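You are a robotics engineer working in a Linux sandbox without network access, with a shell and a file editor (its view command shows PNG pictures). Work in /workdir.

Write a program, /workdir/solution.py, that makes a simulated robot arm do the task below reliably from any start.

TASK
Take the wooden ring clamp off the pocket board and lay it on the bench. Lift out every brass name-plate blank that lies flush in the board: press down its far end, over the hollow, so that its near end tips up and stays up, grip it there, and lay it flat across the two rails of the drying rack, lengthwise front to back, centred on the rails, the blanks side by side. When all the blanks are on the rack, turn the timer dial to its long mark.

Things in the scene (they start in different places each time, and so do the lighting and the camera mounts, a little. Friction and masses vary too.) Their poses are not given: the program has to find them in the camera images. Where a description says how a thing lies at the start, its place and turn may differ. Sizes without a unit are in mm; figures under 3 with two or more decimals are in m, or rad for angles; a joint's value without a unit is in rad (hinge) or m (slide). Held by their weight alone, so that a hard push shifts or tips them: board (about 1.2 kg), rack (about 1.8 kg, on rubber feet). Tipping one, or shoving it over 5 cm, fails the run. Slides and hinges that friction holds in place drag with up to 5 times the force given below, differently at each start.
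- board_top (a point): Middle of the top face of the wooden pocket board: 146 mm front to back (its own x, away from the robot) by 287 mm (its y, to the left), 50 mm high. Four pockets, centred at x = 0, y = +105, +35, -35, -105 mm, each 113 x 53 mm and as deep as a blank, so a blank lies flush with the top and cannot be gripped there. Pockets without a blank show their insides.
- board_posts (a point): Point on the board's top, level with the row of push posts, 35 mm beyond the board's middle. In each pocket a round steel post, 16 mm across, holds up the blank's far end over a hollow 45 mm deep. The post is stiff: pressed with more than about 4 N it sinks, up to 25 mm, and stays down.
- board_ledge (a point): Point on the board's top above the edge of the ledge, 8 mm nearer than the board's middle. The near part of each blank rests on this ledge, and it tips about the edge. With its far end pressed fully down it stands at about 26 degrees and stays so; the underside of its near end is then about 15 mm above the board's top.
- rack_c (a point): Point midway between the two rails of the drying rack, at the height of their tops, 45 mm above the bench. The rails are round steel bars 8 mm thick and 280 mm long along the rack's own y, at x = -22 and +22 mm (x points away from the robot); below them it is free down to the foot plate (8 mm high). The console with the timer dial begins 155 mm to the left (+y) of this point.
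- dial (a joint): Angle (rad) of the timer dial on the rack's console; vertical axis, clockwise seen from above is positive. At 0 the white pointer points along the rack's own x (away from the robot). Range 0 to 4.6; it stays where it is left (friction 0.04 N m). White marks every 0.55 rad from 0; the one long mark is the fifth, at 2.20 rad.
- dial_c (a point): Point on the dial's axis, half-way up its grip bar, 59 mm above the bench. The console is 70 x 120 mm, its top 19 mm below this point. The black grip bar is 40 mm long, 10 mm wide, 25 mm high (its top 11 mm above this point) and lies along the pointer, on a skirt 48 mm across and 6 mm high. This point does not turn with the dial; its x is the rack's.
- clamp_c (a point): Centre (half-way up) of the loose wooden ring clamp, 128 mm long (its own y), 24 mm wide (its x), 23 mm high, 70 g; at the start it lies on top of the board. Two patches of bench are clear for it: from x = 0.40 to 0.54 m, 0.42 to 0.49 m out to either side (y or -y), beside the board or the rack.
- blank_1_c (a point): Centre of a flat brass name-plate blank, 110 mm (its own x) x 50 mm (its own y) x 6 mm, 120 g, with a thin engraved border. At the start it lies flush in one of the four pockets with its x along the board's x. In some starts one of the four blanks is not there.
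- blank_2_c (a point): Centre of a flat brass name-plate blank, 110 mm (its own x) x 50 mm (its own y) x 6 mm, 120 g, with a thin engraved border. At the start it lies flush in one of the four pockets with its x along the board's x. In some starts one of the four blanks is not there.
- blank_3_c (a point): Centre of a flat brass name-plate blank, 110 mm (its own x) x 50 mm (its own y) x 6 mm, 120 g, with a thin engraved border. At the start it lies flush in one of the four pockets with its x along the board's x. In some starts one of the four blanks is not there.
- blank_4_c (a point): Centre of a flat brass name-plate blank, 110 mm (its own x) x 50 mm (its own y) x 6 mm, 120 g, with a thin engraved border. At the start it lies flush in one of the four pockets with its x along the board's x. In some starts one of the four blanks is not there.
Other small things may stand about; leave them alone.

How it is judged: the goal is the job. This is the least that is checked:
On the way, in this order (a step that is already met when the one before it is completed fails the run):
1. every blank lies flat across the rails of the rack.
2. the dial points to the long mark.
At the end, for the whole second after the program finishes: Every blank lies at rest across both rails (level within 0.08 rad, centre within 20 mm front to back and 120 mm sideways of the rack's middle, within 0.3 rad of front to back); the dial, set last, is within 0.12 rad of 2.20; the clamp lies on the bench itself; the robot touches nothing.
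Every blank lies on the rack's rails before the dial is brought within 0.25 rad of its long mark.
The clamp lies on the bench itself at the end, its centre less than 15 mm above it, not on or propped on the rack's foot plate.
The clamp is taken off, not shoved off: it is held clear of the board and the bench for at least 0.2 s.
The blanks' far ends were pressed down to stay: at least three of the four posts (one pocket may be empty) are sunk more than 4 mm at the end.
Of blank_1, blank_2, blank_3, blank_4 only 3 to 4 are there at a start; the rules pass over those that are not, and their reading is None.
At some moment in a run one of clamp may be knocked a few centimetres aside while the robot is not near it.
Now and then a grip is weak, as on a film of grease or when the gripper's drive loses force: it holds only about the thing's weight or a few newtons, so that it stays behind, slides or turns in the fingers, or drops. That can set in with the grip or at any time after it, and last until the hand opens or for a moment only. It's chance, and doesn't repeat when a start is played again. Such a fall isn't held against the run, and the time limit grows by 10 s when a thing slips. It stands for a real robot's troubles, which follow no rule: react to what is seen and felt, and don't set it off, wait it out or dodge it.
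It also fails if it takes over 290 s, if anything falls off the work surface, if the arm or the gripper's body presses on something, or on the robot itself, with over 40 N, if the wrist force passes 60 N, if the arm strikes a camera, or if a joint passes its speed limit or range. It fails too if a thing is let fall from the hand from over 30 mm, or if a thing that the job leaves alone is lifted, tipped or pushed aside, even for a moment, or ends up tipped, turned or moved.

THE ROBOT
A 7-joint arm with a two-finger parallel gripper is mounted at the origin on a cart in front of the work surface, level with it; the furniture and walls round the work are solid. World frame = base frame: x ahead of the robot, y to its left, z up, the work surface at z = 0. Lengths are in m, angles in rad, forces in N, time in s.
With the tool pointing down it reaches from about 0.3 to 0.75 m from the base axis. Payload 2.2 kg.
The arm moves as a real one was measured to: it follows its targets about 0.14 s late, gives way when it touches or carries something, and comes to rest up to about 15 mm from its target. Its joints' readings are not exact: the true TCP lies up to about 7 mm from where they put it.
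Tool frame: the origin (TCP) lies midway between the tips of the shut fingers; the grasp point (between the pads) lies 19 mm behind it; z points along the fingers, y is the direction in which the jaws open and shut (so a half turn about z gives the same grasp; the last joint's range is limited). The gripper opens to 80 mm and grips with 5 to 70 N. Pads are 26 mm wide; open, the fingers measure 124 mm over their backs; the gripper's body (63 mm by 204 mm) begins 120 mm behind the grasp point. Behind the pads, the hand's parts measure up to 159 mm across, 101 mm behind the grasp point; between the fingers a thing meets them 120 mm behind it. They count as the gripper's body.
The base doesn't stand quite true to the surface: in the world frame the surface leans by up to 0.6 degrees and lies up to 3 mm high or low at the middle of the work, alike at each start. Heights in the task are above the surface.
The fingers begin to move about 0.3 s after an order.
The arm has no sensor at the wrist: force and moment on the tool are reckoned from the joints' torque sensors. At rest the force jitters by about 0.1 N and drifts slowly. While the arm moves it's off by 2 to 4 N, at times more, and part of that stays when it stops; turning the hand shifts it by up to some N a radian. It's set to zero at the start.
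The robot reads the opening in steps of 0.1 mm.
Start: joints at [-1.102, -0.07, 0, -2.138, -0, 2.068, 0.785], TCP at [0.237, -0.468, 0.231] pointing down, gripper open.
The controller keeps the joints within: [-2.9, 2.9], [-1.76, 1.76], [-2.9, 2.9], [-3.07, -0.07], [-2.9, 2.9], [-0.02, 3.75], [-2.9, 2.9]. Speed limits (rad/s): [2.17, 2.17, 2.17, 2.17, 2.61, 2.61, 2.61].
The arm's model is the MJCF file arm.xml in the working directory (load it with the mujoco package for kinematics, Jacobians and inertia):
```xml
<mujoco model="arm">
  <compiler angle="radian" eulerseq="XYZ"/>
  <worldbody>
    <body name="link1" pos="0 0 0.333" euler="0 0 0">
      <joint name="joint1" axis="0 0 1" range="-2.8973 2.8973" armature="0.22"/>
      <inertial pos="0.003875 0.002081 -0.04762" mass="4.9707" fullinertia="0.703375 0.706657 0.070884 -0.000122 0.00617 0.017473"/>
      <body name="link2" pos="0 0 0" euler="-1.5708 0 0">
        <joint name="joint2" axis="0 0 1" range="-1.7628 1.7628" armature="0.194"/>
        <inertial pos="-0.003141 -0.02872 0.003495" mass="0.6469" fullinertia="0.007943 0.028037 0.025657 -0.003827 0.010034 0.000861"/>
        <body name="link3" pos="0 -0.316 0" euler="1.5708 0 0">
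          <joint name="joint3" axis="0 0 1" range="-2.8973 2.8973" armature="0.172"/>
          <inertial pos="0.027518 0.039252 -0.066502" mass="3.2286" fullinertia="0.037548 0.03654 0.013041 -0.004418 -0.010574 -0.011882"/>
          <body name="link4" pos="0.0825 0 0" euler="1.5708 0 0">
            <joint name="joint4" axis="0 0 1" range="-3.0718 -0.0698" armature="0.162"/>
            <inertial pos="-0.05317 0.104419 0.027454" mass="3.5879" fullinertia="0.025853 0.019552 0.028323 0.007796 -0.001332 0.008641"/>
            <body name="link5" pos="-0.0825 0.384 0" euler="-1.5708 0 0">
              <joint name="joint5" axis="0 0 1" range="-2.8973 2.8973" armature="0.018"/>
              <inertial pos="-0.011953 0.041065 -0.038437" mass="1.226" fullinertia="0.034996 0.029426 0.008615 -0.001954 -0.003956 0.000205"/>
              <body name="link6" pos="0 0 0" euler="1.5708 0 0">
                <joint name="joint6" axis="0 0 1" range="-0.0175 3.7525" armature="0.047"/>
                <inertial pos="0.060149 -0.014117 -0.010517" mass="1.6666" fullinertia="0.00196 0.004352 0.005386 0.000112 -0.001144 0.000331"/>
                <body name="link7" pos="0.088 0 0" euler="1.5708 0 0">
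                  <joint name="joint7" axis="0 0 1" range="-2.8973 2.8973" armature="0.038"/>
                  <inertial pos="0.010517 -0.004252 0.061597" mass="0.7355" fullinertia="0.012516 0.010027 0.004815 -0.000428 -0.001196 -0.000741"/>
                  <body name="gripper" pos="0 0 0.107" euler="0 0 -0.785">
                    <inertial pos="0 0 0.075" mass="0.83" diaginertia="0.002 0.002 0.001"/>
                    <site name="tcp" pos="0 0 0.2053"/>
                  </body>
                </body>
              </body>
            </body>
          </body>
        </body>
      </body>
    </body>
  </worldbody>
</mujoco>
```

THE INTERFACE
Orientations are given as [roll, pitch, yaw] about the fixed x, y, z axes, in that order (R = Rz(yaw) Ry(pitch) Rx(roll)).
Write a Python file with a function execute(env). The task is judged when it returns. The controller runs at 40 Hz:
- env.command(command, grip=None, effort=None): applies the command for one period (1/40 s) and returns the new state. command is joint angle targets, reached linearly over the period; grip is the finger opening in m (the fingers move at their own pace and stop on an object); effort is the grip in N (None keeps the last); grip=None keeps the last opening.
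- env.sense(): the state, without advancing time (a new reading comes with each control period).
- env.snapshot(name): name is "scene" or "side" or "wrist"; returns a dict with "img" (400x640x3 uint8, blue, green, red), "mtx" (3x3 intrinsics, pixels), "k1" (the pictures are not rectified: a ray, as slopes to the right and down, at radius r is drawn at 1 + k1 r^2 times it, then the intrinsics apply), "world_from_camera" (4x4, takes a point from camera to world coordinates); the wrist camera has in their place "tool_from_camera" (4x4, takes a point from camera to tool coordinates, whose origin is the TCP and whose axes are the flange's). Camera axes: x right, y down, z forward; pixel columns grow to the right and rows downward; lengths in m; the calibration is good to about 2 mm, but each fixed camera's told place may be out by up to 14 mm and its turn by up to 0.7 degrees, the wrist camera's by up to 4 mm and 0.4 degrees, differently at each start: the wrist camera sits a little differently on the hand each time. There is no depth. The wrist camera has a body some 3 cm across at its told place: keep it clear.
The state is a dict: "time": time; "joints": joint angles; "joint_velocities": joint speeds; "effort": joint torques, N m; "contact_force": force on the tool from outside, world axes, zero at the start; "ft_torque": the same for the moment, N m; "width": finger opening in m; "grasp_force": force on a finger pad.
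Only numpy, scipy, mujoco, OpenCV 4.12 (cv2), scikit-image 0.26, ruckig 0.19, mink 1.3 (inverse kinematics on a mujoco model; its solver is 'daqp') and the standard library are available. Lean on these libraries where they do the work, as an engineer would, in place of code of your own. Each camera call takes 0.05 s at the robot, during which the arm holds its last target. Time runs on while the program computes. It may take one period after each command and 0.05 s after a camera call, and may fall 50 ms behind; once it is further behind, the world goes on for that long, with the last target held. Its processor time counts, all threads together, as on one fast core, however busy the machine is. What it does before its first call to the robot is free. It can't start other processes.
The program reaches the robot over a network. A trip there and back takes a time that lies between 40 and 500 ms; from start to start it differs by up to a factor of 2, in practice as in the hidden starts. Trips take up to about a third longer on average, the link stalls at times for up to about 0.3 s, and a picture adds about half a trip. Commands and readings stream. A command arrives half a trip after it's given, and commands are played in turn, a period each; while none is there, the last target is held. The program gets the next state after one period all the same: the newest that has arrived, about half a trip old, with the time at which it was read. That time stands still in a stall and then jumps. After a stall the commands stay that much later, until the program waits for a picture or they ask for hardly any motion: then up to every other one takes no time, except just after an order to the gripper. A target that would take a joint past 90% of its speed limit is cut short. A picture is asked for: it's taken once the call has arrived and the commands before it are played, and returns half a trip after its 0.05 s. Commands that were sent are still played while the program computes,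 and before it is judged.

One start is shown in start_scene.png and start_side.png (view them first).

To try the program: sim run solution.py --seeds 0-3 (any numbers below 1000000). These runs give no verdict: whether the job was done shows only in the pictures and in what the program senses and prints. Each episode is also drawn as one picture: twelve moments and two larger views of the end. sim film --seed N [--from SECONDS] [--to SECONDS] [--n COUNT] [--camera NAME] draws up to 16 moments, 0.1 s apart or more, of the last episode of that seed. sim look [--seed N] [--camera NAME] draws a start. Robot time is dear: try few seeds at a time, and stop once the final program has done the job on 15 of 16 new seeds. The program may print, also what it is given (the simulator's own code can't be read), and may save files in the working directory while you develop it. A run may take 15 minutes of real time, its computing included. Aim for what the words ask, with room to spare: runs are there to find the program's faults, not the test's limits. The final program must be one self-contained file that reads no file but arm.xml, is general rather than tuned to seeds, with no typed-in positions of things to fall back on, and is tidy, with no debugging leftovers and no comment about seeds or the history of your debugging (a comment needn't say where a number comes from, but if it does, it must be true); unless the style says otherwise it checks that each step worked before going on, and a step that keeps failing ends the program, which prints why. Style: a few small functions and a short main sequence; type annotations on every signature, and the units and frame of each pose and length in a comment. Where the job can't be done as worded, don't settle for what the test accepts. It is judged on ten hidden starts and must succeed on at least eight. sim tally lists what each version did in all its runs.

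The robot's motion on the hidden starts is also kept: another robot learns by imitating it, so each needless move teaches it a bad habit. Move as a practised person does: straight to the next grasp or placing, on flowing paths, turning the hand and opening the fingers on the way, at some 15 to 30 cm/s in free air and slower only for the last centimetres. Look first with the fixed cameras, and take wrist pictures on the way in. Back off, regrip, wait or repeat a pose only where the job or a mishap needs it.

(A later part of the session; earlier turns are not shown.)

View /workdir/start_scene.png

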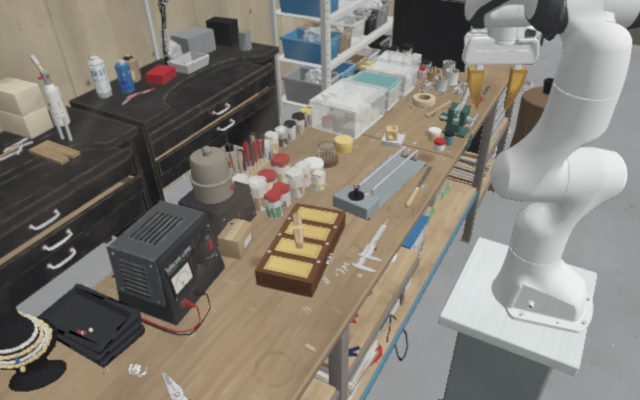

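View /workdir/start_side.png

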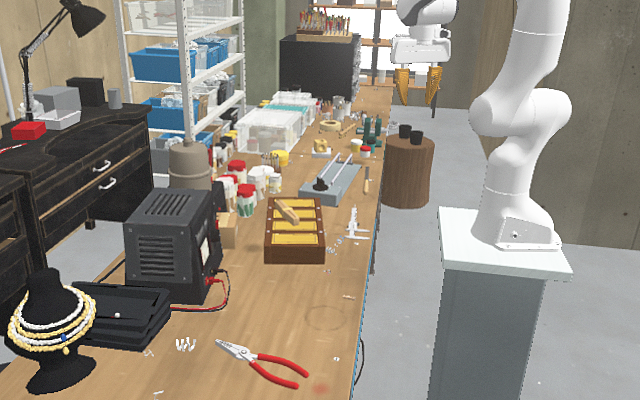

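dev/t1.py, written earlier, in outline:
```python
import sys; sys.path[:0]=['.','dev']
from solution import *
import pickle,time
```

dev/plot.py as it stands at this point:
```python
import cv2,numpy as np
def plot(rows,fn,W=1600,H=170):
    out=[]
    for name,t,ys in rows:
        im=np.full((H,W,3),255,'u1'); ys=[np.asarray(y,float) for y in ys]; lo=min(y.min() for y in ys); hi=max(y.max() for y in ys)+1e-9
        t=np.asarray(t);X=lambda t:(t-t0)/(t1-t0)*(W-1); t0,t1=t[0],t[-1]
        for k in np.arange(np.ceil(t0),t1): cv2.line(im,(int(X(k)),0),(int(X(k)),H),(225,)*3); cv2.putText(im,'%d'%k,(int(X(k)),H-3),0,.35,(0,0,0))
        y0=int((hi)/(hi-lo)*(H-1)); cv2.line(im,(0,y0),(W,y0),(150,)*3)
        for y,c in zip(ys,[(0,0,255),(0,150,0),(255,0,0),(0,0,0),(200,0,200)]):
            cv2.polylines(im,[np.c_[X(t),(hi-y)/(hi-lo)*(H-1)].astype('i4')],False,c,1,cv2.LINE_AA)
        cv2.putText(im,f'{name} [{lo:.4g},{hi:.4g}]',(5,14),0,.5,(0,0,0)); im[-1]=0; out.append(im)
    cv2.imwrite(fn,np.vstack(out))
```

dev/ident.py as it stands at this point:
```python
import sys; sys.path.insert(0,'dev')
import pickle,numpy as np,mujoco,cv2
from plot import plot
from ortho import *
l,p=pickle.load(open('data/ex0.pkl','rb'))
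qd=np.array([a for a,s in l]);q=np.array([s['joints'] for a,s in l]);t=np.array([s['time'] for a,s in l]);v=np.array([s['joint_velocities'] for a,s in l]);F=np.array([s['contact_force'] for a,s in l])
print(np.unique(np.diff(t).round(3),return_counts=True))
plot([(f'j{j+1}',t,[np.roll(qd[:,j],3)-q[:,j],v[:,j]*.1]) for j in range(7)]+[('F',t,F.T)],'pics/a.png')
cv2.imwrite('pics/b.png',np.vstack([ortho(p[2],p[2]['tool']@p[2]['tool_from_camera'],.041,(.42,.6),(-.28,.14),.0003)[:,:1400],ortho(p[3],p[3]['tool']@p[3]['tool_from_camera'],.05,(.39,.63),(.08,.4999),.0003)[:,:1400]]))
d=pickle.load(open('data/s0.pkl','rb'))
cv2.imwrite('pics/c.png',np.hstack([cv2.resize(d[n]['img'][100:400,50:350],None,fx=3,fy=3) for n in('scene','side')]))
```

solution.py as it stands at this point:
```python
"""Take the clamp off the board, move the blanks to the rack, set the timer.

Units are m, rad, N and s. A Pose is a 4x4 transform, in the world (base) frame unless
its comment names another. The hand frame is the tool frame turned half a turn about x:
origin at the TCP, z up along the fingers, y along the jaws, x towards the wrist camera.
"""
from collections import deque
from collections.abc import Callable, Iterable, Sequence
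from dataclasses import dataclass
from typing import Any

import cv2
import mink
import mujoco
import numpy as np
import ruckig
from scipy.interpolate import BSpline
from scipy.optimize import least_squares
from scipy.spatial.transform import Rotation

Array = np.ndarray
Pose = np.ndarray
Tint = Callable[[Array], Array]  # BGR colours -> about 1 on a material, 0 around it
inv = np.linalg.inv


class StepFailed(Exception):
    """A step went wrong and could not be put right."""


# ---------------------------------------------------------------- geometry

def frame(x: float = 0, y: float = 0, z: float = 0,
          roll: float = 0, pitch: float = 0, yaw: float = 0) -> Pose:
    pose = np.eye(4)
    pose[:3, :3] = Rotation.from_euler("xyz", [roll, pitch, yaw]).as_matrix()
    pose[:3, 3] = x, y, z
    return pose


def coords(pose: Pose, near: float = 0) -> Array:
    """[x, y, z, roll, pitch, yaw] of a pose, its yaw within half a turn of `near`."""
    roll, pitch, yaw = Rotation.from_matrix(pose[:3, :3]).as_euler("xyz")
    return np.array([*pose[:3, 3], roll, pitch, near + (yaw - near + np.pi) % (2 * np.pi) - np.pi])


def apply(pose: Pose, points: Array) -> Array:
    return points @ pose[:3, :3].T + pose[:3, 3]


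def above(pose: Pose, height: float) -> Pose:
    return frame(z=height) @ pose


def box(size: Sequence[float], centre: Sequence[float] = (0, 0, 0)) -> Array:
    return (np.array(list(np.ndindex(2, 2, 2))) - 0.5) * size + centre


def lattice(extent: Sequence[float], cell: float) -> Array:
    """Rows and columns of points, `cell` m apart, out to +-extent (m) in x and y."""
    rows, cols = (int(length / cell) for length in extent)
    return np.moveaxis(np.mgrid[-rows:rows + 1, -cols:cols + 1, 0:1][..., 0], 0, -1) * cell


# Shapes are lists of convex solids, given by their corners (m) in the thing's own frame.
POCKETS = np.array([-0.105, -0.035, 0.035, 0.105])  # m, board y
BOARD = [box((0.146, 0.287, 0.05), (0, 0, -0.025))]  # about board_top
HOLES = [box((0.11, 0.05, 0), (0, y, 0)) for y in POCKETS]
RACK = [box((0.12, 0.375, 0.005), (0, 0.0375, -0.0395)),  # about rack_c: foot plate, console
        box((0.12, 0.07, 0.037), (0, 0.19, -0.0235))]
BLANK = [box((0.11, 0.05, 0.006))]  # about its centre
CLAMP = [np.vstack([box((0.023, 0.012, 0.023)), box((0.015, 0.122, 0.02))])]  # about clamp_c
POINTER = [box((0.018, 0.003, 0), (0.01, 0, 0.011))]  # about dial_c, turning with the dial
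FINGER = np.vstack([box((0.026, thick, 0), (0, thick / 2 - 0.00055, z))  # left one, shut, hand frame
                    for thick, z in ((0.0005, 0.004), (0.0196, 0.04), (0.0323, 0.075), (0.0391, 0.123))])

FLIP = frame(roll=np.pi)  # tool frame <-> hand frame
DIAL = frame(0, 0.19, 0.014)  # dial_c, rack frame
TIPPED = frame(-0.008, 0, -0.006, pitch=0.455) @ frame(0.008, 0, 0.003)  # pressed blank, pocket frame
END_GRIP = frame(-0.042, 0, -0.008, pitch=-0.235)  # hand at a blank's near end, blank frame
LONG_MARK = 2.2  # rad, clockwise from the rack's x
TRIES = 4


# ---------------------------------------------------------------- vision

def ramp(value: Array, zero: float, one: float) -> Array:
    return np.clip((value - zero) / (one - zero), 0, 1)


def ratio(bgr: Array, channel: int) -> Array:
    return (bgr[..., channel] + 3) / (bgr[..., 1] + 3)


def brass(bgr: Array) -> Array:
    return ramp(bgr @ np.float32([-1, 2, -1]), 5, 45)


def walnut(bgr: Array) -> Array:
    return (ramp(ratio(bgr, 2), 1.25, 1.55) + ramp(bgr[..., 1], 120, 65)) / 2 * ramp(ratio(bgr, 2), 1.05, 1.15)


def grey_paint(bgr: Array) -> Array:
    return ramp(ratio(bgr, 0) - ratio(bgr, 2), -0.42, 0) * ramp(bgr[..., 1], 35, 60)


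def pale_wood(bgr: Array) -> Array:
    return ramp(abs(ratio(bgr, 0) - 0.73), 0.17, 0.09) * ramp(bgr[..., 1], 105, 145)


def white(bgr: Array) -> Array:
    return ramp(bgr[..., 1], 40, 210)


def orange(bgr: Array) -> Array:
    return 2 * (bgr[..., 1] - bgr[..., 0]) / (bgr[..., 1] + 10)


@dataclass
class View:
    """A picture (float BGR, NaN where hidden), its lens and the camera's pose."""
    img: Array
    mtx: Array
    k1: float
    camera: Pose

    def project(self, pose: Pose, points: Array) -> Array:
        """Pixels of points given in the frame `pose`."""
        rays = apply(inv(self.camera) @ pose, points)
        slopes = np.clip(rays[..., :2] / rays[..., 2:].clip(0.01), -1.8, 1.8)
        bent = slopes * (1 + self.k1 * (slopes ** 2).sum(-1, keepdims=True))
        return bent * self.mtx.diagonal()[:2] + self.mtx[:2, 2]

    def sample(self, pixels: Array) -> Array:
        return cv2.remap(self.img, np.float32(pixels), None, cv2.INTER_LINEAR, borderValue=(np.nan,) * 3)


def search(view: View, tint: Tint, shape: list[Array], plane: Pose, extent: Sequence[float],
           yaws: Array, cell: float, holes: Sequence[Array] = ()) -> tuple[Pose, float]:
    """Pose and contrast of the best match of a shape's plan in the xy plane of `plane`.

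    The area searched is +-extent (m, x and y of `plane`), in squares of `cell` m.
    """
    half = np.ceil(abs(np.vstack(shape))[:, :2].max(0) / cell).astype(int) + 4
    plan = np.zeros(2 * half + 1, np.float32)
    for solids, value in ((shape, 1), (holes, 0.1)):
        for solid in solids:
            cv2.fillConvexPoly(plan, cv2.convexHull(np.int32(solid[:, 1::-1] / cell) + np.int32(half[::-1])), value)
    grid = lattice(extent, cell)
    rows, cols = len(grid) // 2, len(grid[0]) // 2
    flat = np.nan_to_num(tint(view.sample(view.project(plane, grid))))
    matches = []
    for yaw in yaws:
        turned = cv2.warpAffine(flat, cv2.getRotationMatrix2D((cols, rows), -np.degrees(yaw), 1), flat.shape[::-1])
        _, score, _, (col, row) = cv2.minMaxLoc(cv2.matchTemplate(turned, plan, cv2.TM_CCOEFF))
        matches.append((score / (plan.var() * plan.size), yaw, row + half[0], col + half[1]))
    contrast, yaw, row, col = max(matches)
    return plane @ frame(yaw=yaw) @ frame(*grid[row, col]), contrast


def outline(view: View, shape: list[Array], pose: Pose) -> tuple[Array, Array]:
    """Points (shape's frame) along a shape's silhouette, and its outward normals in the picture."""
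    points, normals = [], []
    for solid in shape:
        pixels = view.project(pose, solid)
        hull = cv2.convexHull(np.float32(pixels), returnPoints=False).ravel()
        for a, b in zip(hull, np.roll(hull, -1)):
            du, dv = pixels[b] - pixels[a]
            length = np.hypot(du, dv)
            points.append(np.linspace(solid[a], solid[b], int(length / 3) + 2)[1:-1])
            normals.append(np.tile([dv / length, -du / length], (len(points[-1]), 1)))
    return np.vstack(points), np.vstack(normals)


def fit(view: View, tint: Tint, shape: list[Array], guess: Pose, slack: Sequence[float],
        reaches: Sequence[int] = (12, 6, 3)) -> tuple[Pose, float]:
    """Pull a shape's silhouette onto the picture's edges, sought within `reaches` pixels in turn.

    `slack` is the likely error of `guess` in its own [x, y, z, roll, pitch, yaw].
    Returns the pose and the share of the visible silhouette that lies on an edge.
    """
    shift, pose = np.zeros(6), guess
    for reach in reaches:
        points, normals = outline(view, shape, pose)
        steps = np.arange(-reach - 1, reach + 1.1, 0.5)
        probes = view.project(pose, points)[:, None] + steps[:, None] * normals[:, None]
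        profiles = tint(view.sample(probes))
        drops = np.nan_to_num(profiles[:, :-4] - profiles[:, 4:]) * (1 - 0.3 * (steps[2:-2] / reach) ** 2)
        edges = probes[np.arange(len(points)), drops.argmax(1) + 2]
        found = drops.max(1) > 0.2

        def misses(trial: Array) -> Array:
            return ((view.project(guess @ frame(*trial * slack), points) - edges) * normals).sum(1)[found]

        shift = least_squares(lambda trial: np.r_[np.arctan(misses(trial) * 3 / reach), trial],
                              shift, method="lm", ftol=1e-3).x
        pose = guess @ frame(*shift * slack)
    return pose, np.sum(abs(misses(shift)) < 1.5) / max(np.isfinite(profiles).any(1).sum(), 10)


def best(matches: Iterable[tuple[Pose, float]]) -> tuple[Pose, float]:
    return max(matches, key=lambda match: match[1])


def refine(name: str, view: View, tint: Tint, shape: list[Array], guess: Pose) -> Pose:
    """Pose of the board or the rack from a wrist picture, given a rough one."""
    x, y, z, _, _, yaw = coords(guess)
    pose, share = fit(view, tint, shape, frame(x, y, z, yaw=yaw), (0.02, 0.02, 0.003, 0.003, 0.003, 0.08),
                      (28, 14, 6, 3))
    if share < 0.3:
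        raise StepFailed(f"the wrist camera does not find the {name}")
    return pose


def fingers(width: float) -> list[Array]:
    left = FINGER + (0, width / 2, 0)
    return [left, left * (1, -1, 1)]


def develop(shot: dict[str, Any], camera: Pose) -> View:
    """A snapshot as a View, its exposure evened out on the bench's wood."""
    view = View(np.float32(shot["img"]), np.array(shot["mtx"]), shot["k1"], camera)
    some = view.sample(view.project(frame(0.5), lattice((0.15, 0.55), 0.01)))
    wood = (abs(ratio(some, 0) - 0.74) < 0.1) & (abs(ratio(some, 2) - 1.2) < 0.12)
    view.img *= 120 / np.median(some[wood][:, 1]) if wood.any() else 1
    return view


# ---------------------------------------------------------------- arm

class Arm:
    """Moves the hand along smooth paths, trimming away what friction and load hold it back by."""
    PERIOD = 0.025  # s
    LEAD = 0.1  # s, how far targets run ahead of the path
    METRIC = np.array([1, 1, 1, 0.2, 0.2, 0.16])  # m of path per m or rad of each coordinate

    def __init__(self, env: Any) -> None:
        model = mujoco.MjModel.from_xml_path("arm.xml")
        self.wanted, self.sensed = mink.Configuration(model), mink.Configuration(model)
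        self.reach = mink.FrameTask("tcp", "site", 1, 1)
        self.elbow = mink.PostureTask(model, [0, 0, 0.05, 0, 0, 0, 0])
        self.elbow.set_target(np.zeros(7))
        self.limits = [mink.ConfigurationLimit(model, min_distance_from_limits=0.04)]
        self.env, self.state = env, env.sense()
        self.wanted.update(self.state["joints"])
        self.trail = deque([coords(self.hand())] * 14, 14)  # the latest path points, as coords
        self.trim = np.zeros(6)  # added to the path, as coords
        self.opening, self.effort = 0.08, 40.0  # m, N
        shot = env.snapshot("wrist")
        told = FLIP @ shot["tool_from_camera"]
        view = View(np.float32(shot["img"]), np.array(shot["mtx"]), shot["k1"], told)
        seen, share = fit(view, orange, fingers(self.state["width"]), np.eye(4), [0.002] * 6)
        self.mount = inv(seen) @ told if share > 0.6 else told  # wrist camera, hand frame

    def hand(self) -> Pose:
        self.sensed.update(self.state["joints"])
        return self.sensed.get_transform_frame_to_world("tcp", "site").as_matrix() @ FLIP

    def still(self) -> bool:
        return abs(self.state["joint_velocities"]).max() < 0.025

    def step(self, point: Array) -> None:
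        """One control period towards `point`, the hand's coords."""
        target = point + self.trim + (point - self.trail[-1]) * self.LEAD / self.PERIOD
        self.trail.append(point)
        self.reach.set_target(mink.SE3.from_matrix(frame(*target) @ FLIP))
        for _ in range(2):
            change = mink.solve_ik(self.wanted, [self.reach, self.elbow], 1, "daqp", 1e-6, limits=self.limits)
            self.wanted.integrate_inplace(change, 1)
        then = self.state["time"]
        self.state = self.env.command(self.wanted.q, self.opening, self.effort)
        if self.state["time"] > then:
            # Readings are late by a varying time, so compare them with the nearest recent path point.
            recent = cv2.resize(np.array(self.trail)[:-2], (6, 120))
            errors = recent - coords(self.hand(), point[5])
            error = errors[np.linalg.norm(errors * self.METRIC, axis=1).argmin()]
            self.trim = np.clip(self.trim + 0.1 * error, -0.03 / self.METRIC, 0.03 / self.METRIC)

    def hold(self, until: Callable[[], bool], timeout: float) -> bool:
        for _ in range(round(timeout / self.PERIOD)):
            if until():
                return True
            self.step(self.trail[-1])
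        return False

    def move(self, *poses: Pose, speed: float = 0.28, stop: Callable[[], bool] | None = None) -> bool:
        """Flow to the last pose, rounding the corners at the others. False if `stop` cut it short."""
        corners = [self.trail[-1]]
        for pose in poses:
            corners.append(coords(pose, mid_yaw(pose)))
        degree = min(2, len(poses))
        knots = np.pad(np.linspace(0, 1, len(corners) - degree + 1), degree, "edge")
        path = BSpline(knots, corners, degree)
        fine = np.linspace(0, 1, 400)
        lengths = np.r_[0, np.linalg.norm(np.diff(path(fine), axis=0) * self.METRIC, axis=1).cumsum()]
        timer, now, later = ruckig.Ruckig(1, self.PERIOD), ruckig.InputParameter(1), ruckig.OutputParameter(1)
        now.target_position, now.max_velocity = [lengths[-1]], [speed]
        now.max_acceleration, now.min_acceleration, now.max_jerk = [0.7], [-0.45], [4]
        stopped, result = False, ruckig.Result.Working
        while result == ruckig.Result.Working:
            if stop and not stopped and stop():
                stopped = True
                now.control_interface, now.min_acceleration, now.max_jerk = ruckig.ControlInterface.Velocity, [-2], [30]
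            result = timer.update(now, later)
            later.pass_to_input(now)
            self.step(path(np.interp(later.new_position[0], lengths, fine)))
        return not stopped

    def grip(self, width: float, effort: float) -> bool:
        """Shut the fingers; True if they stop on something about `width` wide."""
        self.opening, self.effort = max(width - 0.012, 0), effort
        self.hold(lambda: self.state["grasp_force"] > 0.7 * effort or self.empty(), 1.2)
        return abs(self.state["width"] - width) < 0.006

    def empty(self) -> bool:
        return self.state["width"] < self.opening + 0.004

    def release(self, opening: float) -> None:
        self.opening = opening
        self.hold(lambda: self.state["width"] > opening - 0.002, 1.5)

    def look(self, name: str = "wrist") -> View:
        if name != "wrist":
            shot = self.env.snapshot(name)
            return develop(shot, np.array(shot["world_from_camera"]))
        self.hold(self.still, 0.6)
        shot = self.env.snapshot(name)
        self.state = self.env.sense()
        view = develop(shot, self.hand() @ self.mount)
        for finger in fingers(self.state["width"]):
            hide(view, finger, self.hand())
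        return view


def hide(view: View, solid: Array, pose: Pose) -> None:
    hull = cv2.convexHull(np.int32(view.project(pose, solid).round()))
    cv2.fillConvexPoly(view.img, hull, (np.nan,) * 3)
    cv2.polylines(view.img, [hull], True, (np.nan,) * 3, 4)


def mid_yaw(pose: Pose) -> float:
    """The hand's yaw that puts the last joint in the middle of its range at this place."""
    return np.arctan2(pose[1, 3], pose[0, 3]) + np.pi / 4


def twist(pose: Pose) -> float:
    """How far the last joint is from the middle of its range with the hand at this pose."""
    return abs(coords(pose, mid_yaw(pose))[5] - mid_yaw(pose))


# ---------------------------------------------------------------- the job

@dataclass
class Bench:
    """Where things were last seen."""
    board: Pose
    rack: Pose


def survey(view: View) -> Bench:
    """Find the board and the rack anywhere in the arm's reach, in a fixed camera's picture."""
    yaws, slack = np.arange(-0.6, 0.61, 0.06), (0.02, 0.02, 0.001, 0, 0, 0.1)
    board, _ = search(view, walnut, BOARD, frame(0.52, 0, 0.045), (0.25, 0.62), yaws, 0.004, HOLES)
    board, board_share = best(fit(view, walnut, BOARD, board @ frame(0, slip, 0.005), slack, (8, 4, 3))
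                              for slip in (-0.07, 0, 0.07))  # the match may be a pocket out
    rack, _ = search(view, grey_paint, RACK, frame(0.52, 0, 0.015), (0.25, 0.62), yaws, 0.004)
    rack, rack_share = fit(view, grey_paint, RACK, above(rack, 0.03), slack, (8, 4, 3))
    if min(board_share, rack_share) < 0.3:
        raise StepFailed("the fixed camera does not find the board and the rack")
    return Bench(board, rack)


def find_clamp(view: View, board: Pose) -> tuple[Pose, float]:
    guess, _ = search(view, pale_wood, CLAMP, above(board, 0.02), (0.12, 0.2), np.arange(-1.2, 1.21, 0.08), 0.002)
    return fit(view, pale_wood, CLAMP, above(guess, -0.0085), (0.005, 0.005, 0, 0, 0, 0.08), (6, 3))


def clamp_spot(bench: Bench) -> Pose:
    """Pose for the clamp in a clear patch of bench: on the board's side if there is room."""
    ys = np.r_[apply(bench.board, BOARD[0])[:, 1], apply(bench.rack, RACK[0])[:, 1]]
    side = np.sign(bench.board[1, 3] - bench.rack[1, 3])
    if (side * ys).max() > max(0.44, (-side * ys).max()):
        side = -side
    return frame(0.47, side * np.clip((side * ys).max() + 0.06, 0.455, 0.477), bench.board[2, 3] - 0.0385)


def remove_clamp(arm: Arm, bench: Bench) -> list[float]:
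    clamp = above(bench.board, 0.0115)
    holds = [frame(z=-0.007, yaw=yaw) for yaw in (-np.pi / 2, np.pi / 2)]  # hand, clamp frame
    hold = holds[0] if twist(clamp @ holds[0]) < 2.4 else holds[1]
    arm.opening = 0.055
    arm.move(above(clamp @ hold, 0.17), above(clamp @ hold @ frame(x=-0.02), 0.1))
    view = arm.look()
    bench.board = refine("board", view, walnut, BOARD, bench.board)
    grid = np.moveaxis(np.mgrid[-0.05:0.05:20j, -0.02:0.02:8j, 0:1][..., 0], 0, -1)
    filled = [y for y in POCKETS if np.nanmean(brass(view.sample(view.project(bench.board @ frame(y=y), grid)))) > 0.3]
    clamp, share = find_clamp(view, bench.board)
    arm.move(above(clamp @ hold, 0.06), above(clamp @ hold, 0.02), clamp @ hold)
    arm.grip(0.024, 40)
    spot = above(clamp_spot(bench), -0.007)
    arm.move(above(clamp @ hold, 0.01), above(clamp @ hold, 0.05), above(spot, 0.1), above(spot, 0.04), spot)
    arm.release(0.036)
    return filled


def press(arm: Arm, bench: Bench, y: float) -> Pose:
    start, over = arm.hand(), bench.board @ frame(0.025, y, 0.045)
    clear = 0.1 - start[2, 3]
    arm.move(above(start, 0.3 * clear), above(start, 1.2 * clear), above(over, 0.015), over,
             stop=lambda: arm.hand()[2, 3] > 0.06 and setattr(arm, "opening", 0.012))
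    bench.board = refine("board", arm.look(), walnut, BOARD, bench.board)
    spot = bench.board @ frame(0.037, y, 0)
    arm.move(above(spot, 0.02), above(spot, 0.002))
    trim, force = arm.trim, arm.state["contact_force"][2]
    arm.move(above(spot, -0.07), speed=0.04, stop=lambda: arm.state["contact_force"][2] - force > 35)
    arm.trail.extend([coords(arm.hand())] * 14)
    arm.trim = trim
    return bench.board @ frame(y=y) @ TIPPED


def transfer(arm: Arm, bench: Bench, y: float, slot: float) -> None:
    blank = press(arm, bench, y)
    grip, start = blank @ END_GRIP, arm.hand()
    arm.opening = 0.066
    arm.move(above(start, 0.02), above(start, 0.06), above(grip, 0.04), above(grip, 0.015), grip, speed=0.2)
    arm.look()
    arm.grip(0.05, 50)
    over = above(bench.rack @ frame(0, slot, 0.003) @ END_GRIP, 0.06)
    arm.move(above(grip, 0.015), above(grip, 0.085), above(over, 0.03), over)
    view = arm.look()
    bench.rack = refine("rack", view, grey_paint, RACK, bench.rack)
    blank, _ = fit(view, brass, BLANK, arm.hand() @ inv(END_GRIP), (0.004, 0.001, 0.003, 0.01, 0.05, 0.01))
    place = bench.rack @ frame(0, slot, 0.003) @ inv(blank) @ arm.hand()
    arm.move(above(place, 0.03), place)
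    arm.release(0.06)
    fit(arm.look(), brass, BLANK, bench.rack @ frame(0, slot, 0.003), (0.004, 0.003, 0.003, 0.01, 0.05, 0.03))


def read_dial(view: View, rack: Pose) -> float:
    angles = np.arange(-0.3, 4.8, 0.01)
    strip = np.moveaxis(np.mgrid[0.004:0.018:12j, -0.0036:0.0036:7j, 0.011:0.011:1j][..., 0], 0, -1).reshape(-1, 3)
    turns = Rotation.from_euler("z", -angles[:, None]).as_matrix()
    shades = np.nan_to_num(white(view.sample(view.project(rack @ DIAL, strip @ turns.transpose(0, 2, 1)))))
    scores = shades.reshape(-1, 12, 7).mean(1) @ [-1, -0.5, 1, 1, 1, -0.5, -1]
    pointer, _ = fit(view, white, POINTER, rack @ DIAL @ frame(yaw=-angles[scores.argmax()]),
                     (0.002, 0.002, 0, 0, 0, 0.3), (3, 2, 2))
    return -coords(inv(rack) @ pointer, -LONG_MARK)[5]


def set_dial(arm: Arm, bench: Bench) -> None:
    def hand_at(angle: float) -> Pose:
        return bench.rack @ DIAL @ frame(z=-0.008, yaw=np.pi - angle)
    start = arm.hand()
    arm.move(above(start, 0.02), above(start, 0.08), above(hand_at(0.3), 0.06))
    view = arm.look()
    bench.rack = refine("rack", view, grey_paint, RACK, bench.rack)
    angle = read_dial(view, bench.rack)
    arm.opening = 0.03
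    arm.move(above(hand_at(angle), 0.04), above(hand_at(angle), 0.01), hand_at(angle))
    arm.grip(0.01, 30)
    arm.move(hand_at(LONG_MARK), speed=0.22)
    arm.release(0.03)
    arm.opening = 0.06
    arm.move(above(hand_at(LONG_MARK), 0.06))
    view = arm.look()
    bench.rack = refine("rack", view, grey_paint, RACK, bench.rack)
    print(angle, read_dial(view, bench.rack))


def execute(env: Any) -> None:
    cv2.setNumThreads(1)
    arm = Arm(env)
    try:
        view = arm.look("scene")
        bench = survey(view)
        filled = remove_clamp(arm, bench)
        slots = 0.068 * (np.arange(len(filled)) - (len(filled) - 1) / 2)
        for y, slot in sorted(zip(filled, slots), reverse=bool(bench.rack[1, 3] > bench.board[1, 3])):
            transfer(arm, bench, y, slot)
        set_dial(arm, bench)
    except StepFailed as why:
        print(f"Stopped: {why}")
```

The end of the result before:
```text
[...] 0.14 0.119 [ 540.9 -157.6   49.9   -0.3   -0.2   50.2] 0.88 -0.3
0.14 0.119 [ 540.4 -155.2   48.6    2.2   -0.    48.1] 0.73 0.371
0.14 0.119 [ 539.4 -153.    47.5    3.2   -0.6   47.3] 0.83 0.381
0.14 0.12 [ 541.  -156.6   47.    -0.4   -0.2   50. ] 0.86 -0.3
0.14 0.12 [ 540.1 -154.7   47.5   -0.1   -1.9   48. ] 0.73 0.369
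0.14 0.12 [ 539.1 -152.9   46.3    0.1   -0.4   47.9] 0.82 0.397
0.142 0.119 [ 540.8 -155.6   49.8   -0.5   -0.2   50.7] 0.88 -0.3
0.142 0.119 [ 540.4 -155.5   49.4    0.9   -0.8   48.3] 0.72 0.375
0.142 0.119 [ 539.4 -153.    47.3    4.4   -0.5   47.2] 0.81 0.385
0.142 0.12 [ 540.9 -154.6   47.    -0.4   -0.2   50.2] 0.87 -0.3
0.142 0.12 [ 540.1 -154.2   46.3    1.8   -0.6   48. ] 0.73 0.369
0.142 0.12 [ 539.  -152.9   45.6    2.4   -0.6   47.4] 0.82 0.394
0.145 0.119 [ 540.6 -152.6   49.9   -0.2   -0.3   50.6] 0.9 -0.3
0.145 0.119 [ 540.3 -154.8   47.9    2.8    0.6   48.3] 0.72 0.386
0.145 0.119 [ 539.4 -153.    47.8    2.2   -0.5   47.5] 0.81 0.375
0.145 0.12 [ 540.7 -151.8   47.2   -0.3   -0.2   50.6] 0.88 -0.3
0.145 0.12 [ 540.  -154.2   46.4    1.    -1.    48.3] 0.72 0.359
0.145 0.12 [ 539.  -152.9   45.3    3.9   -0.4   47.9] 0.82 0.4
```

```bash
cd /workdir; sed -i 's/box((0.12, 0.375, 0.005), (0, 0.0375, -0.0395))/box((0.12, 0.368, 0.005), (0, 0.041, -0.0395))/' solution.py
cat > dev/wrap.py <<'E'

# ---- dev wrapper
import pickle as _pk, zlib as _z, traceback as _tb
_L={'steps':[],'pics':[],'fits':[],'ev':[]}
np.set_printoptions(precision=1,suppress=True,linewidth=170)
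_fit,_step,_look,_exec=fit,Arm.step,Arm.look,execute
def fit(view,tint,shape,guess,*a,**k):
    r=_fit(view,tint,shape,guess,*a,**k); _L['fits'].append((len(_L['pics'])-1,tint.__name__,shape,guess,r)); return r
def _s(self,p):
    _step(self,p); _L['steps'].append((p,self.trim.copy(),coords(self.hand(),p[5]),self.state,self.opening,self.wanted.q))
def _l(self,name='wrist'):
    v=_look(self,name); _L['pics'].append((self.state['time'],name,_L['raw'],v.mtx,v.k1,v.camera,self.hand(),self.state['width'])); return v
Arm.step,Arm.look=_s,_l
class _Env:
    def __init__(s,e): s.e=e; s.sense=e.sense; s.command=e.command
    def snapshot(s,n):
        r=s.e.snapshot(n); _L['raw']=r['img']; return r
#FAULT
def execute(env):
    try: _exec(_Env(env))
    except Exception: print(_tb.format_exc())
    tag='%08x'%_z.crc32(_L['raw'].tobytes()); _pk.dump(_L,open(f'/workdir/data/run_{tag}.pkl','wb')); print('tag',tag)
E
cat > dev/go.sh <<'E'
cd /workdir; cat solution.py dev/wrap.py > dev/run.py
[ -n "$2" ] && python - "$2" <<'P'
import sys
s=open('dev/run.py').read(); open('dev/run.py','w').write(s.replace('#FAULT','_PLAN='+sys.argv[1]+'\n'+open('dev/fault.py').read()))
P
sim run dev/run.py --seeds $1 | tee dev/last.log
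python - <<'P'
import re,os
for s,tag in re.findall(r'seed (\d+):(?:(?!\nseed \d+:).)*?tag (\w+)',open('dev/last.log').read(),re.S): os.rename(f'data/run_{tag}.pkl',f'data/r{s}.pkl')
P
E
cat > dev/show.py <<'E'
from t1 import *
from plot import plot
L=pickle.load(open(f'data/r{sys.argv[1]}.pkl','rb'));t0,t1=map(float,sys.argv[2:4]) if len(sys.argv)>2 else (0,999)
S=[s for s in L['steps'] if t0<=s[3]['time']<=t1];t=[s[3]['time'] for s in S];P,TR,H=(np.array([s[i] for s in S]) for i in range(3));g=lambda k:np.array([s[3][k] for s in S])
E=H-np.vstack([P[:1]]*3+[P[:-3]])
plot([('xy',t,[H[:,0]-.5,H[:,1]]),('z',t,[P[:,2].clip(-1,.2),H[:,2].clip(0,.2)]),('err mm',t,(E[:,:3].T*1e3).clip(-8,8)),('err rad',t,E[:,3:].T.clip(-.06,.06)),('trim',t,TR[:,:3].T*1e3),('F',t,g('contact_force').T),('M',t,g('ft_torque').T),('grip',t,[g('width')*1e3,g('grasp_force')])],'pics/a.png',1900,160)
ims=[]
for i,(tt,n,im,mtx,k1,cam,hand,w) in enumerate(L['pics']):
    if not t0<=tt<=t1: continue
    im=im.copy();v=View(im,mtx,k1,cam)
    for j,name,shape,guess,(pose,q) in L['fits']:
        if j==i:
            draw(im,v,shape,pose,(255,0,0) if q>.5 else (0,0,255))
            if n=='wrist' and q>.3: print('%.1f'%tt,name,coords(pose)*1e3,'d',coords(inv(guess)@pose)*1e3,'%.2f'%q)
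    cv2.putText(im,'%.1f'%tt,(5,25),0,.8,(0,255,0),2);ims.append(im)
n=4 if len(ims)>12 else 3
ims+=[ims[0]*0]*(-len(ims)%n);im=np.vstack([np.hstack(ims[i:i+n]) for i in range(0,len(ims),n)])
cv2.imwrite('pics/b.png',cv2.resize(im,None,fx=3/n,fy=3/n,interpolation=cv2.INTER_AREA))
E
time bash dev/go.sh 0; python dev/show.py 0
```

```text
seed 0: ran (59.03 s, 0.1 s of it while the program computed)
  peaks (forces smoothed over 0.04 s; joint_speed as a share of its limit): {'wrist_N': 44.66, 'joint_speed': 0.84}
  printed:
    0.3935922732492383 2.208060678152128
    tag 957f6376
seed 0 drawn, picture: /workdir/pics/film_26_0.png
1 run
4.3 walnut [ 518.9  282.8   51.6   -1.5   -1.  -174.5] d [17.8  5.4  3.2 -1.5 -1.   1.7] 1.00
4.3 pale_wood [555.9 296.7  63.1  -1.7  -0.7   9.1] d [ 0.8 -1.5 -0.   0.   0.  23.6] 0.93
11.2 walnut [ 515.2  286.9   52.3   -1.8   -4.7 -168.8] d [-4.3  3.5  0.7 -1.8 -4.7  5.7] 0.95
19.8 grey_paint [ 537.7 -157.1   49.2   -3.5   -3.1   49.2] d [19.3 -8.2  4.5 -3.5 -3.1  6.8] 0.55
19.8 brass [ 531.  -224.6  111.4   -2.3 -267.9   27.6] d [  -2.1   -1.    -4.5    1.  -247.5  -18.2] 0.89
21.6 brass [ 543.4 -227.9   47.8   -3.5 -127.9   54.9] d [   2.2   -3.    -4.6    0.  -124.8    5.2] 0.94
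24.7 walnut [ 516.3  284.4   51.4    3.8   -5.2 -177.6] d [ 1.4 -2.3 -0.9  3.8 -5.2 -8.8] 0.93
33.5 grey_paint [ 538.5 -153.9   49.8   -4.5   -3.5   54.7] d [ 0.9  3.2  0.6 -4.5 -3.5  5.4] 0.58
38.5 walnut [ 515.7  285.4   51.2   -0.5   -6.7 -175.9] d [-0.8  0.9 -0.2 -0.5 -6.7  1.7] 0.86
47.1 grey_paint [ 542.  -154.9   49.1   -1.3   -3.8   51.4] d [ 3.5 -1.2 -0.7 -1.3 -3.8 -3.3] 0.47
47.1 brass [546.1 -85.4 104.8  -1.4  50.8  49.8] d [  0.2  -0.4  -8.7   2.9  67.6 -11.4] 0.98
48.9 brass [544.4 -85.4  49.9  -2.1 -30.6  48.4] d [  5.9   1.3  -2.2  -0.8 -26.8  -3. ] 1.00
52.3 grey_paint [ 544.3 -153.4   45.6    0.1   -1.8   57.6] d [ 2.4  1.4 -3.5  0.1 -1.8  6.2] 0.69
52.3 white [ 533.5   35.7   59.7    0.8   -1.6 -336. ] d [ 0.4 -0.5  0.   0.   0.  46.4] 1.00
57.6 grey_paint [ 540.2 -154.3   46.6   -0.5   -2.    46.8] d [ -4.1  -0.7   1.   -0.5  -2.  -10.8] 0.68
57.6 white [  529.8    34.7    60.5     1.9     0.8 -2161.2] d [ 1.6 -0.8 -0.   0.   0.  51.9] 0.93

real	1m4.945s
user	0m0.049s
sys	0m0.002s
```

View /workdir/pics/a.png

View /workdir/pics/b.png

View /workdir/pics/film_26_0.png

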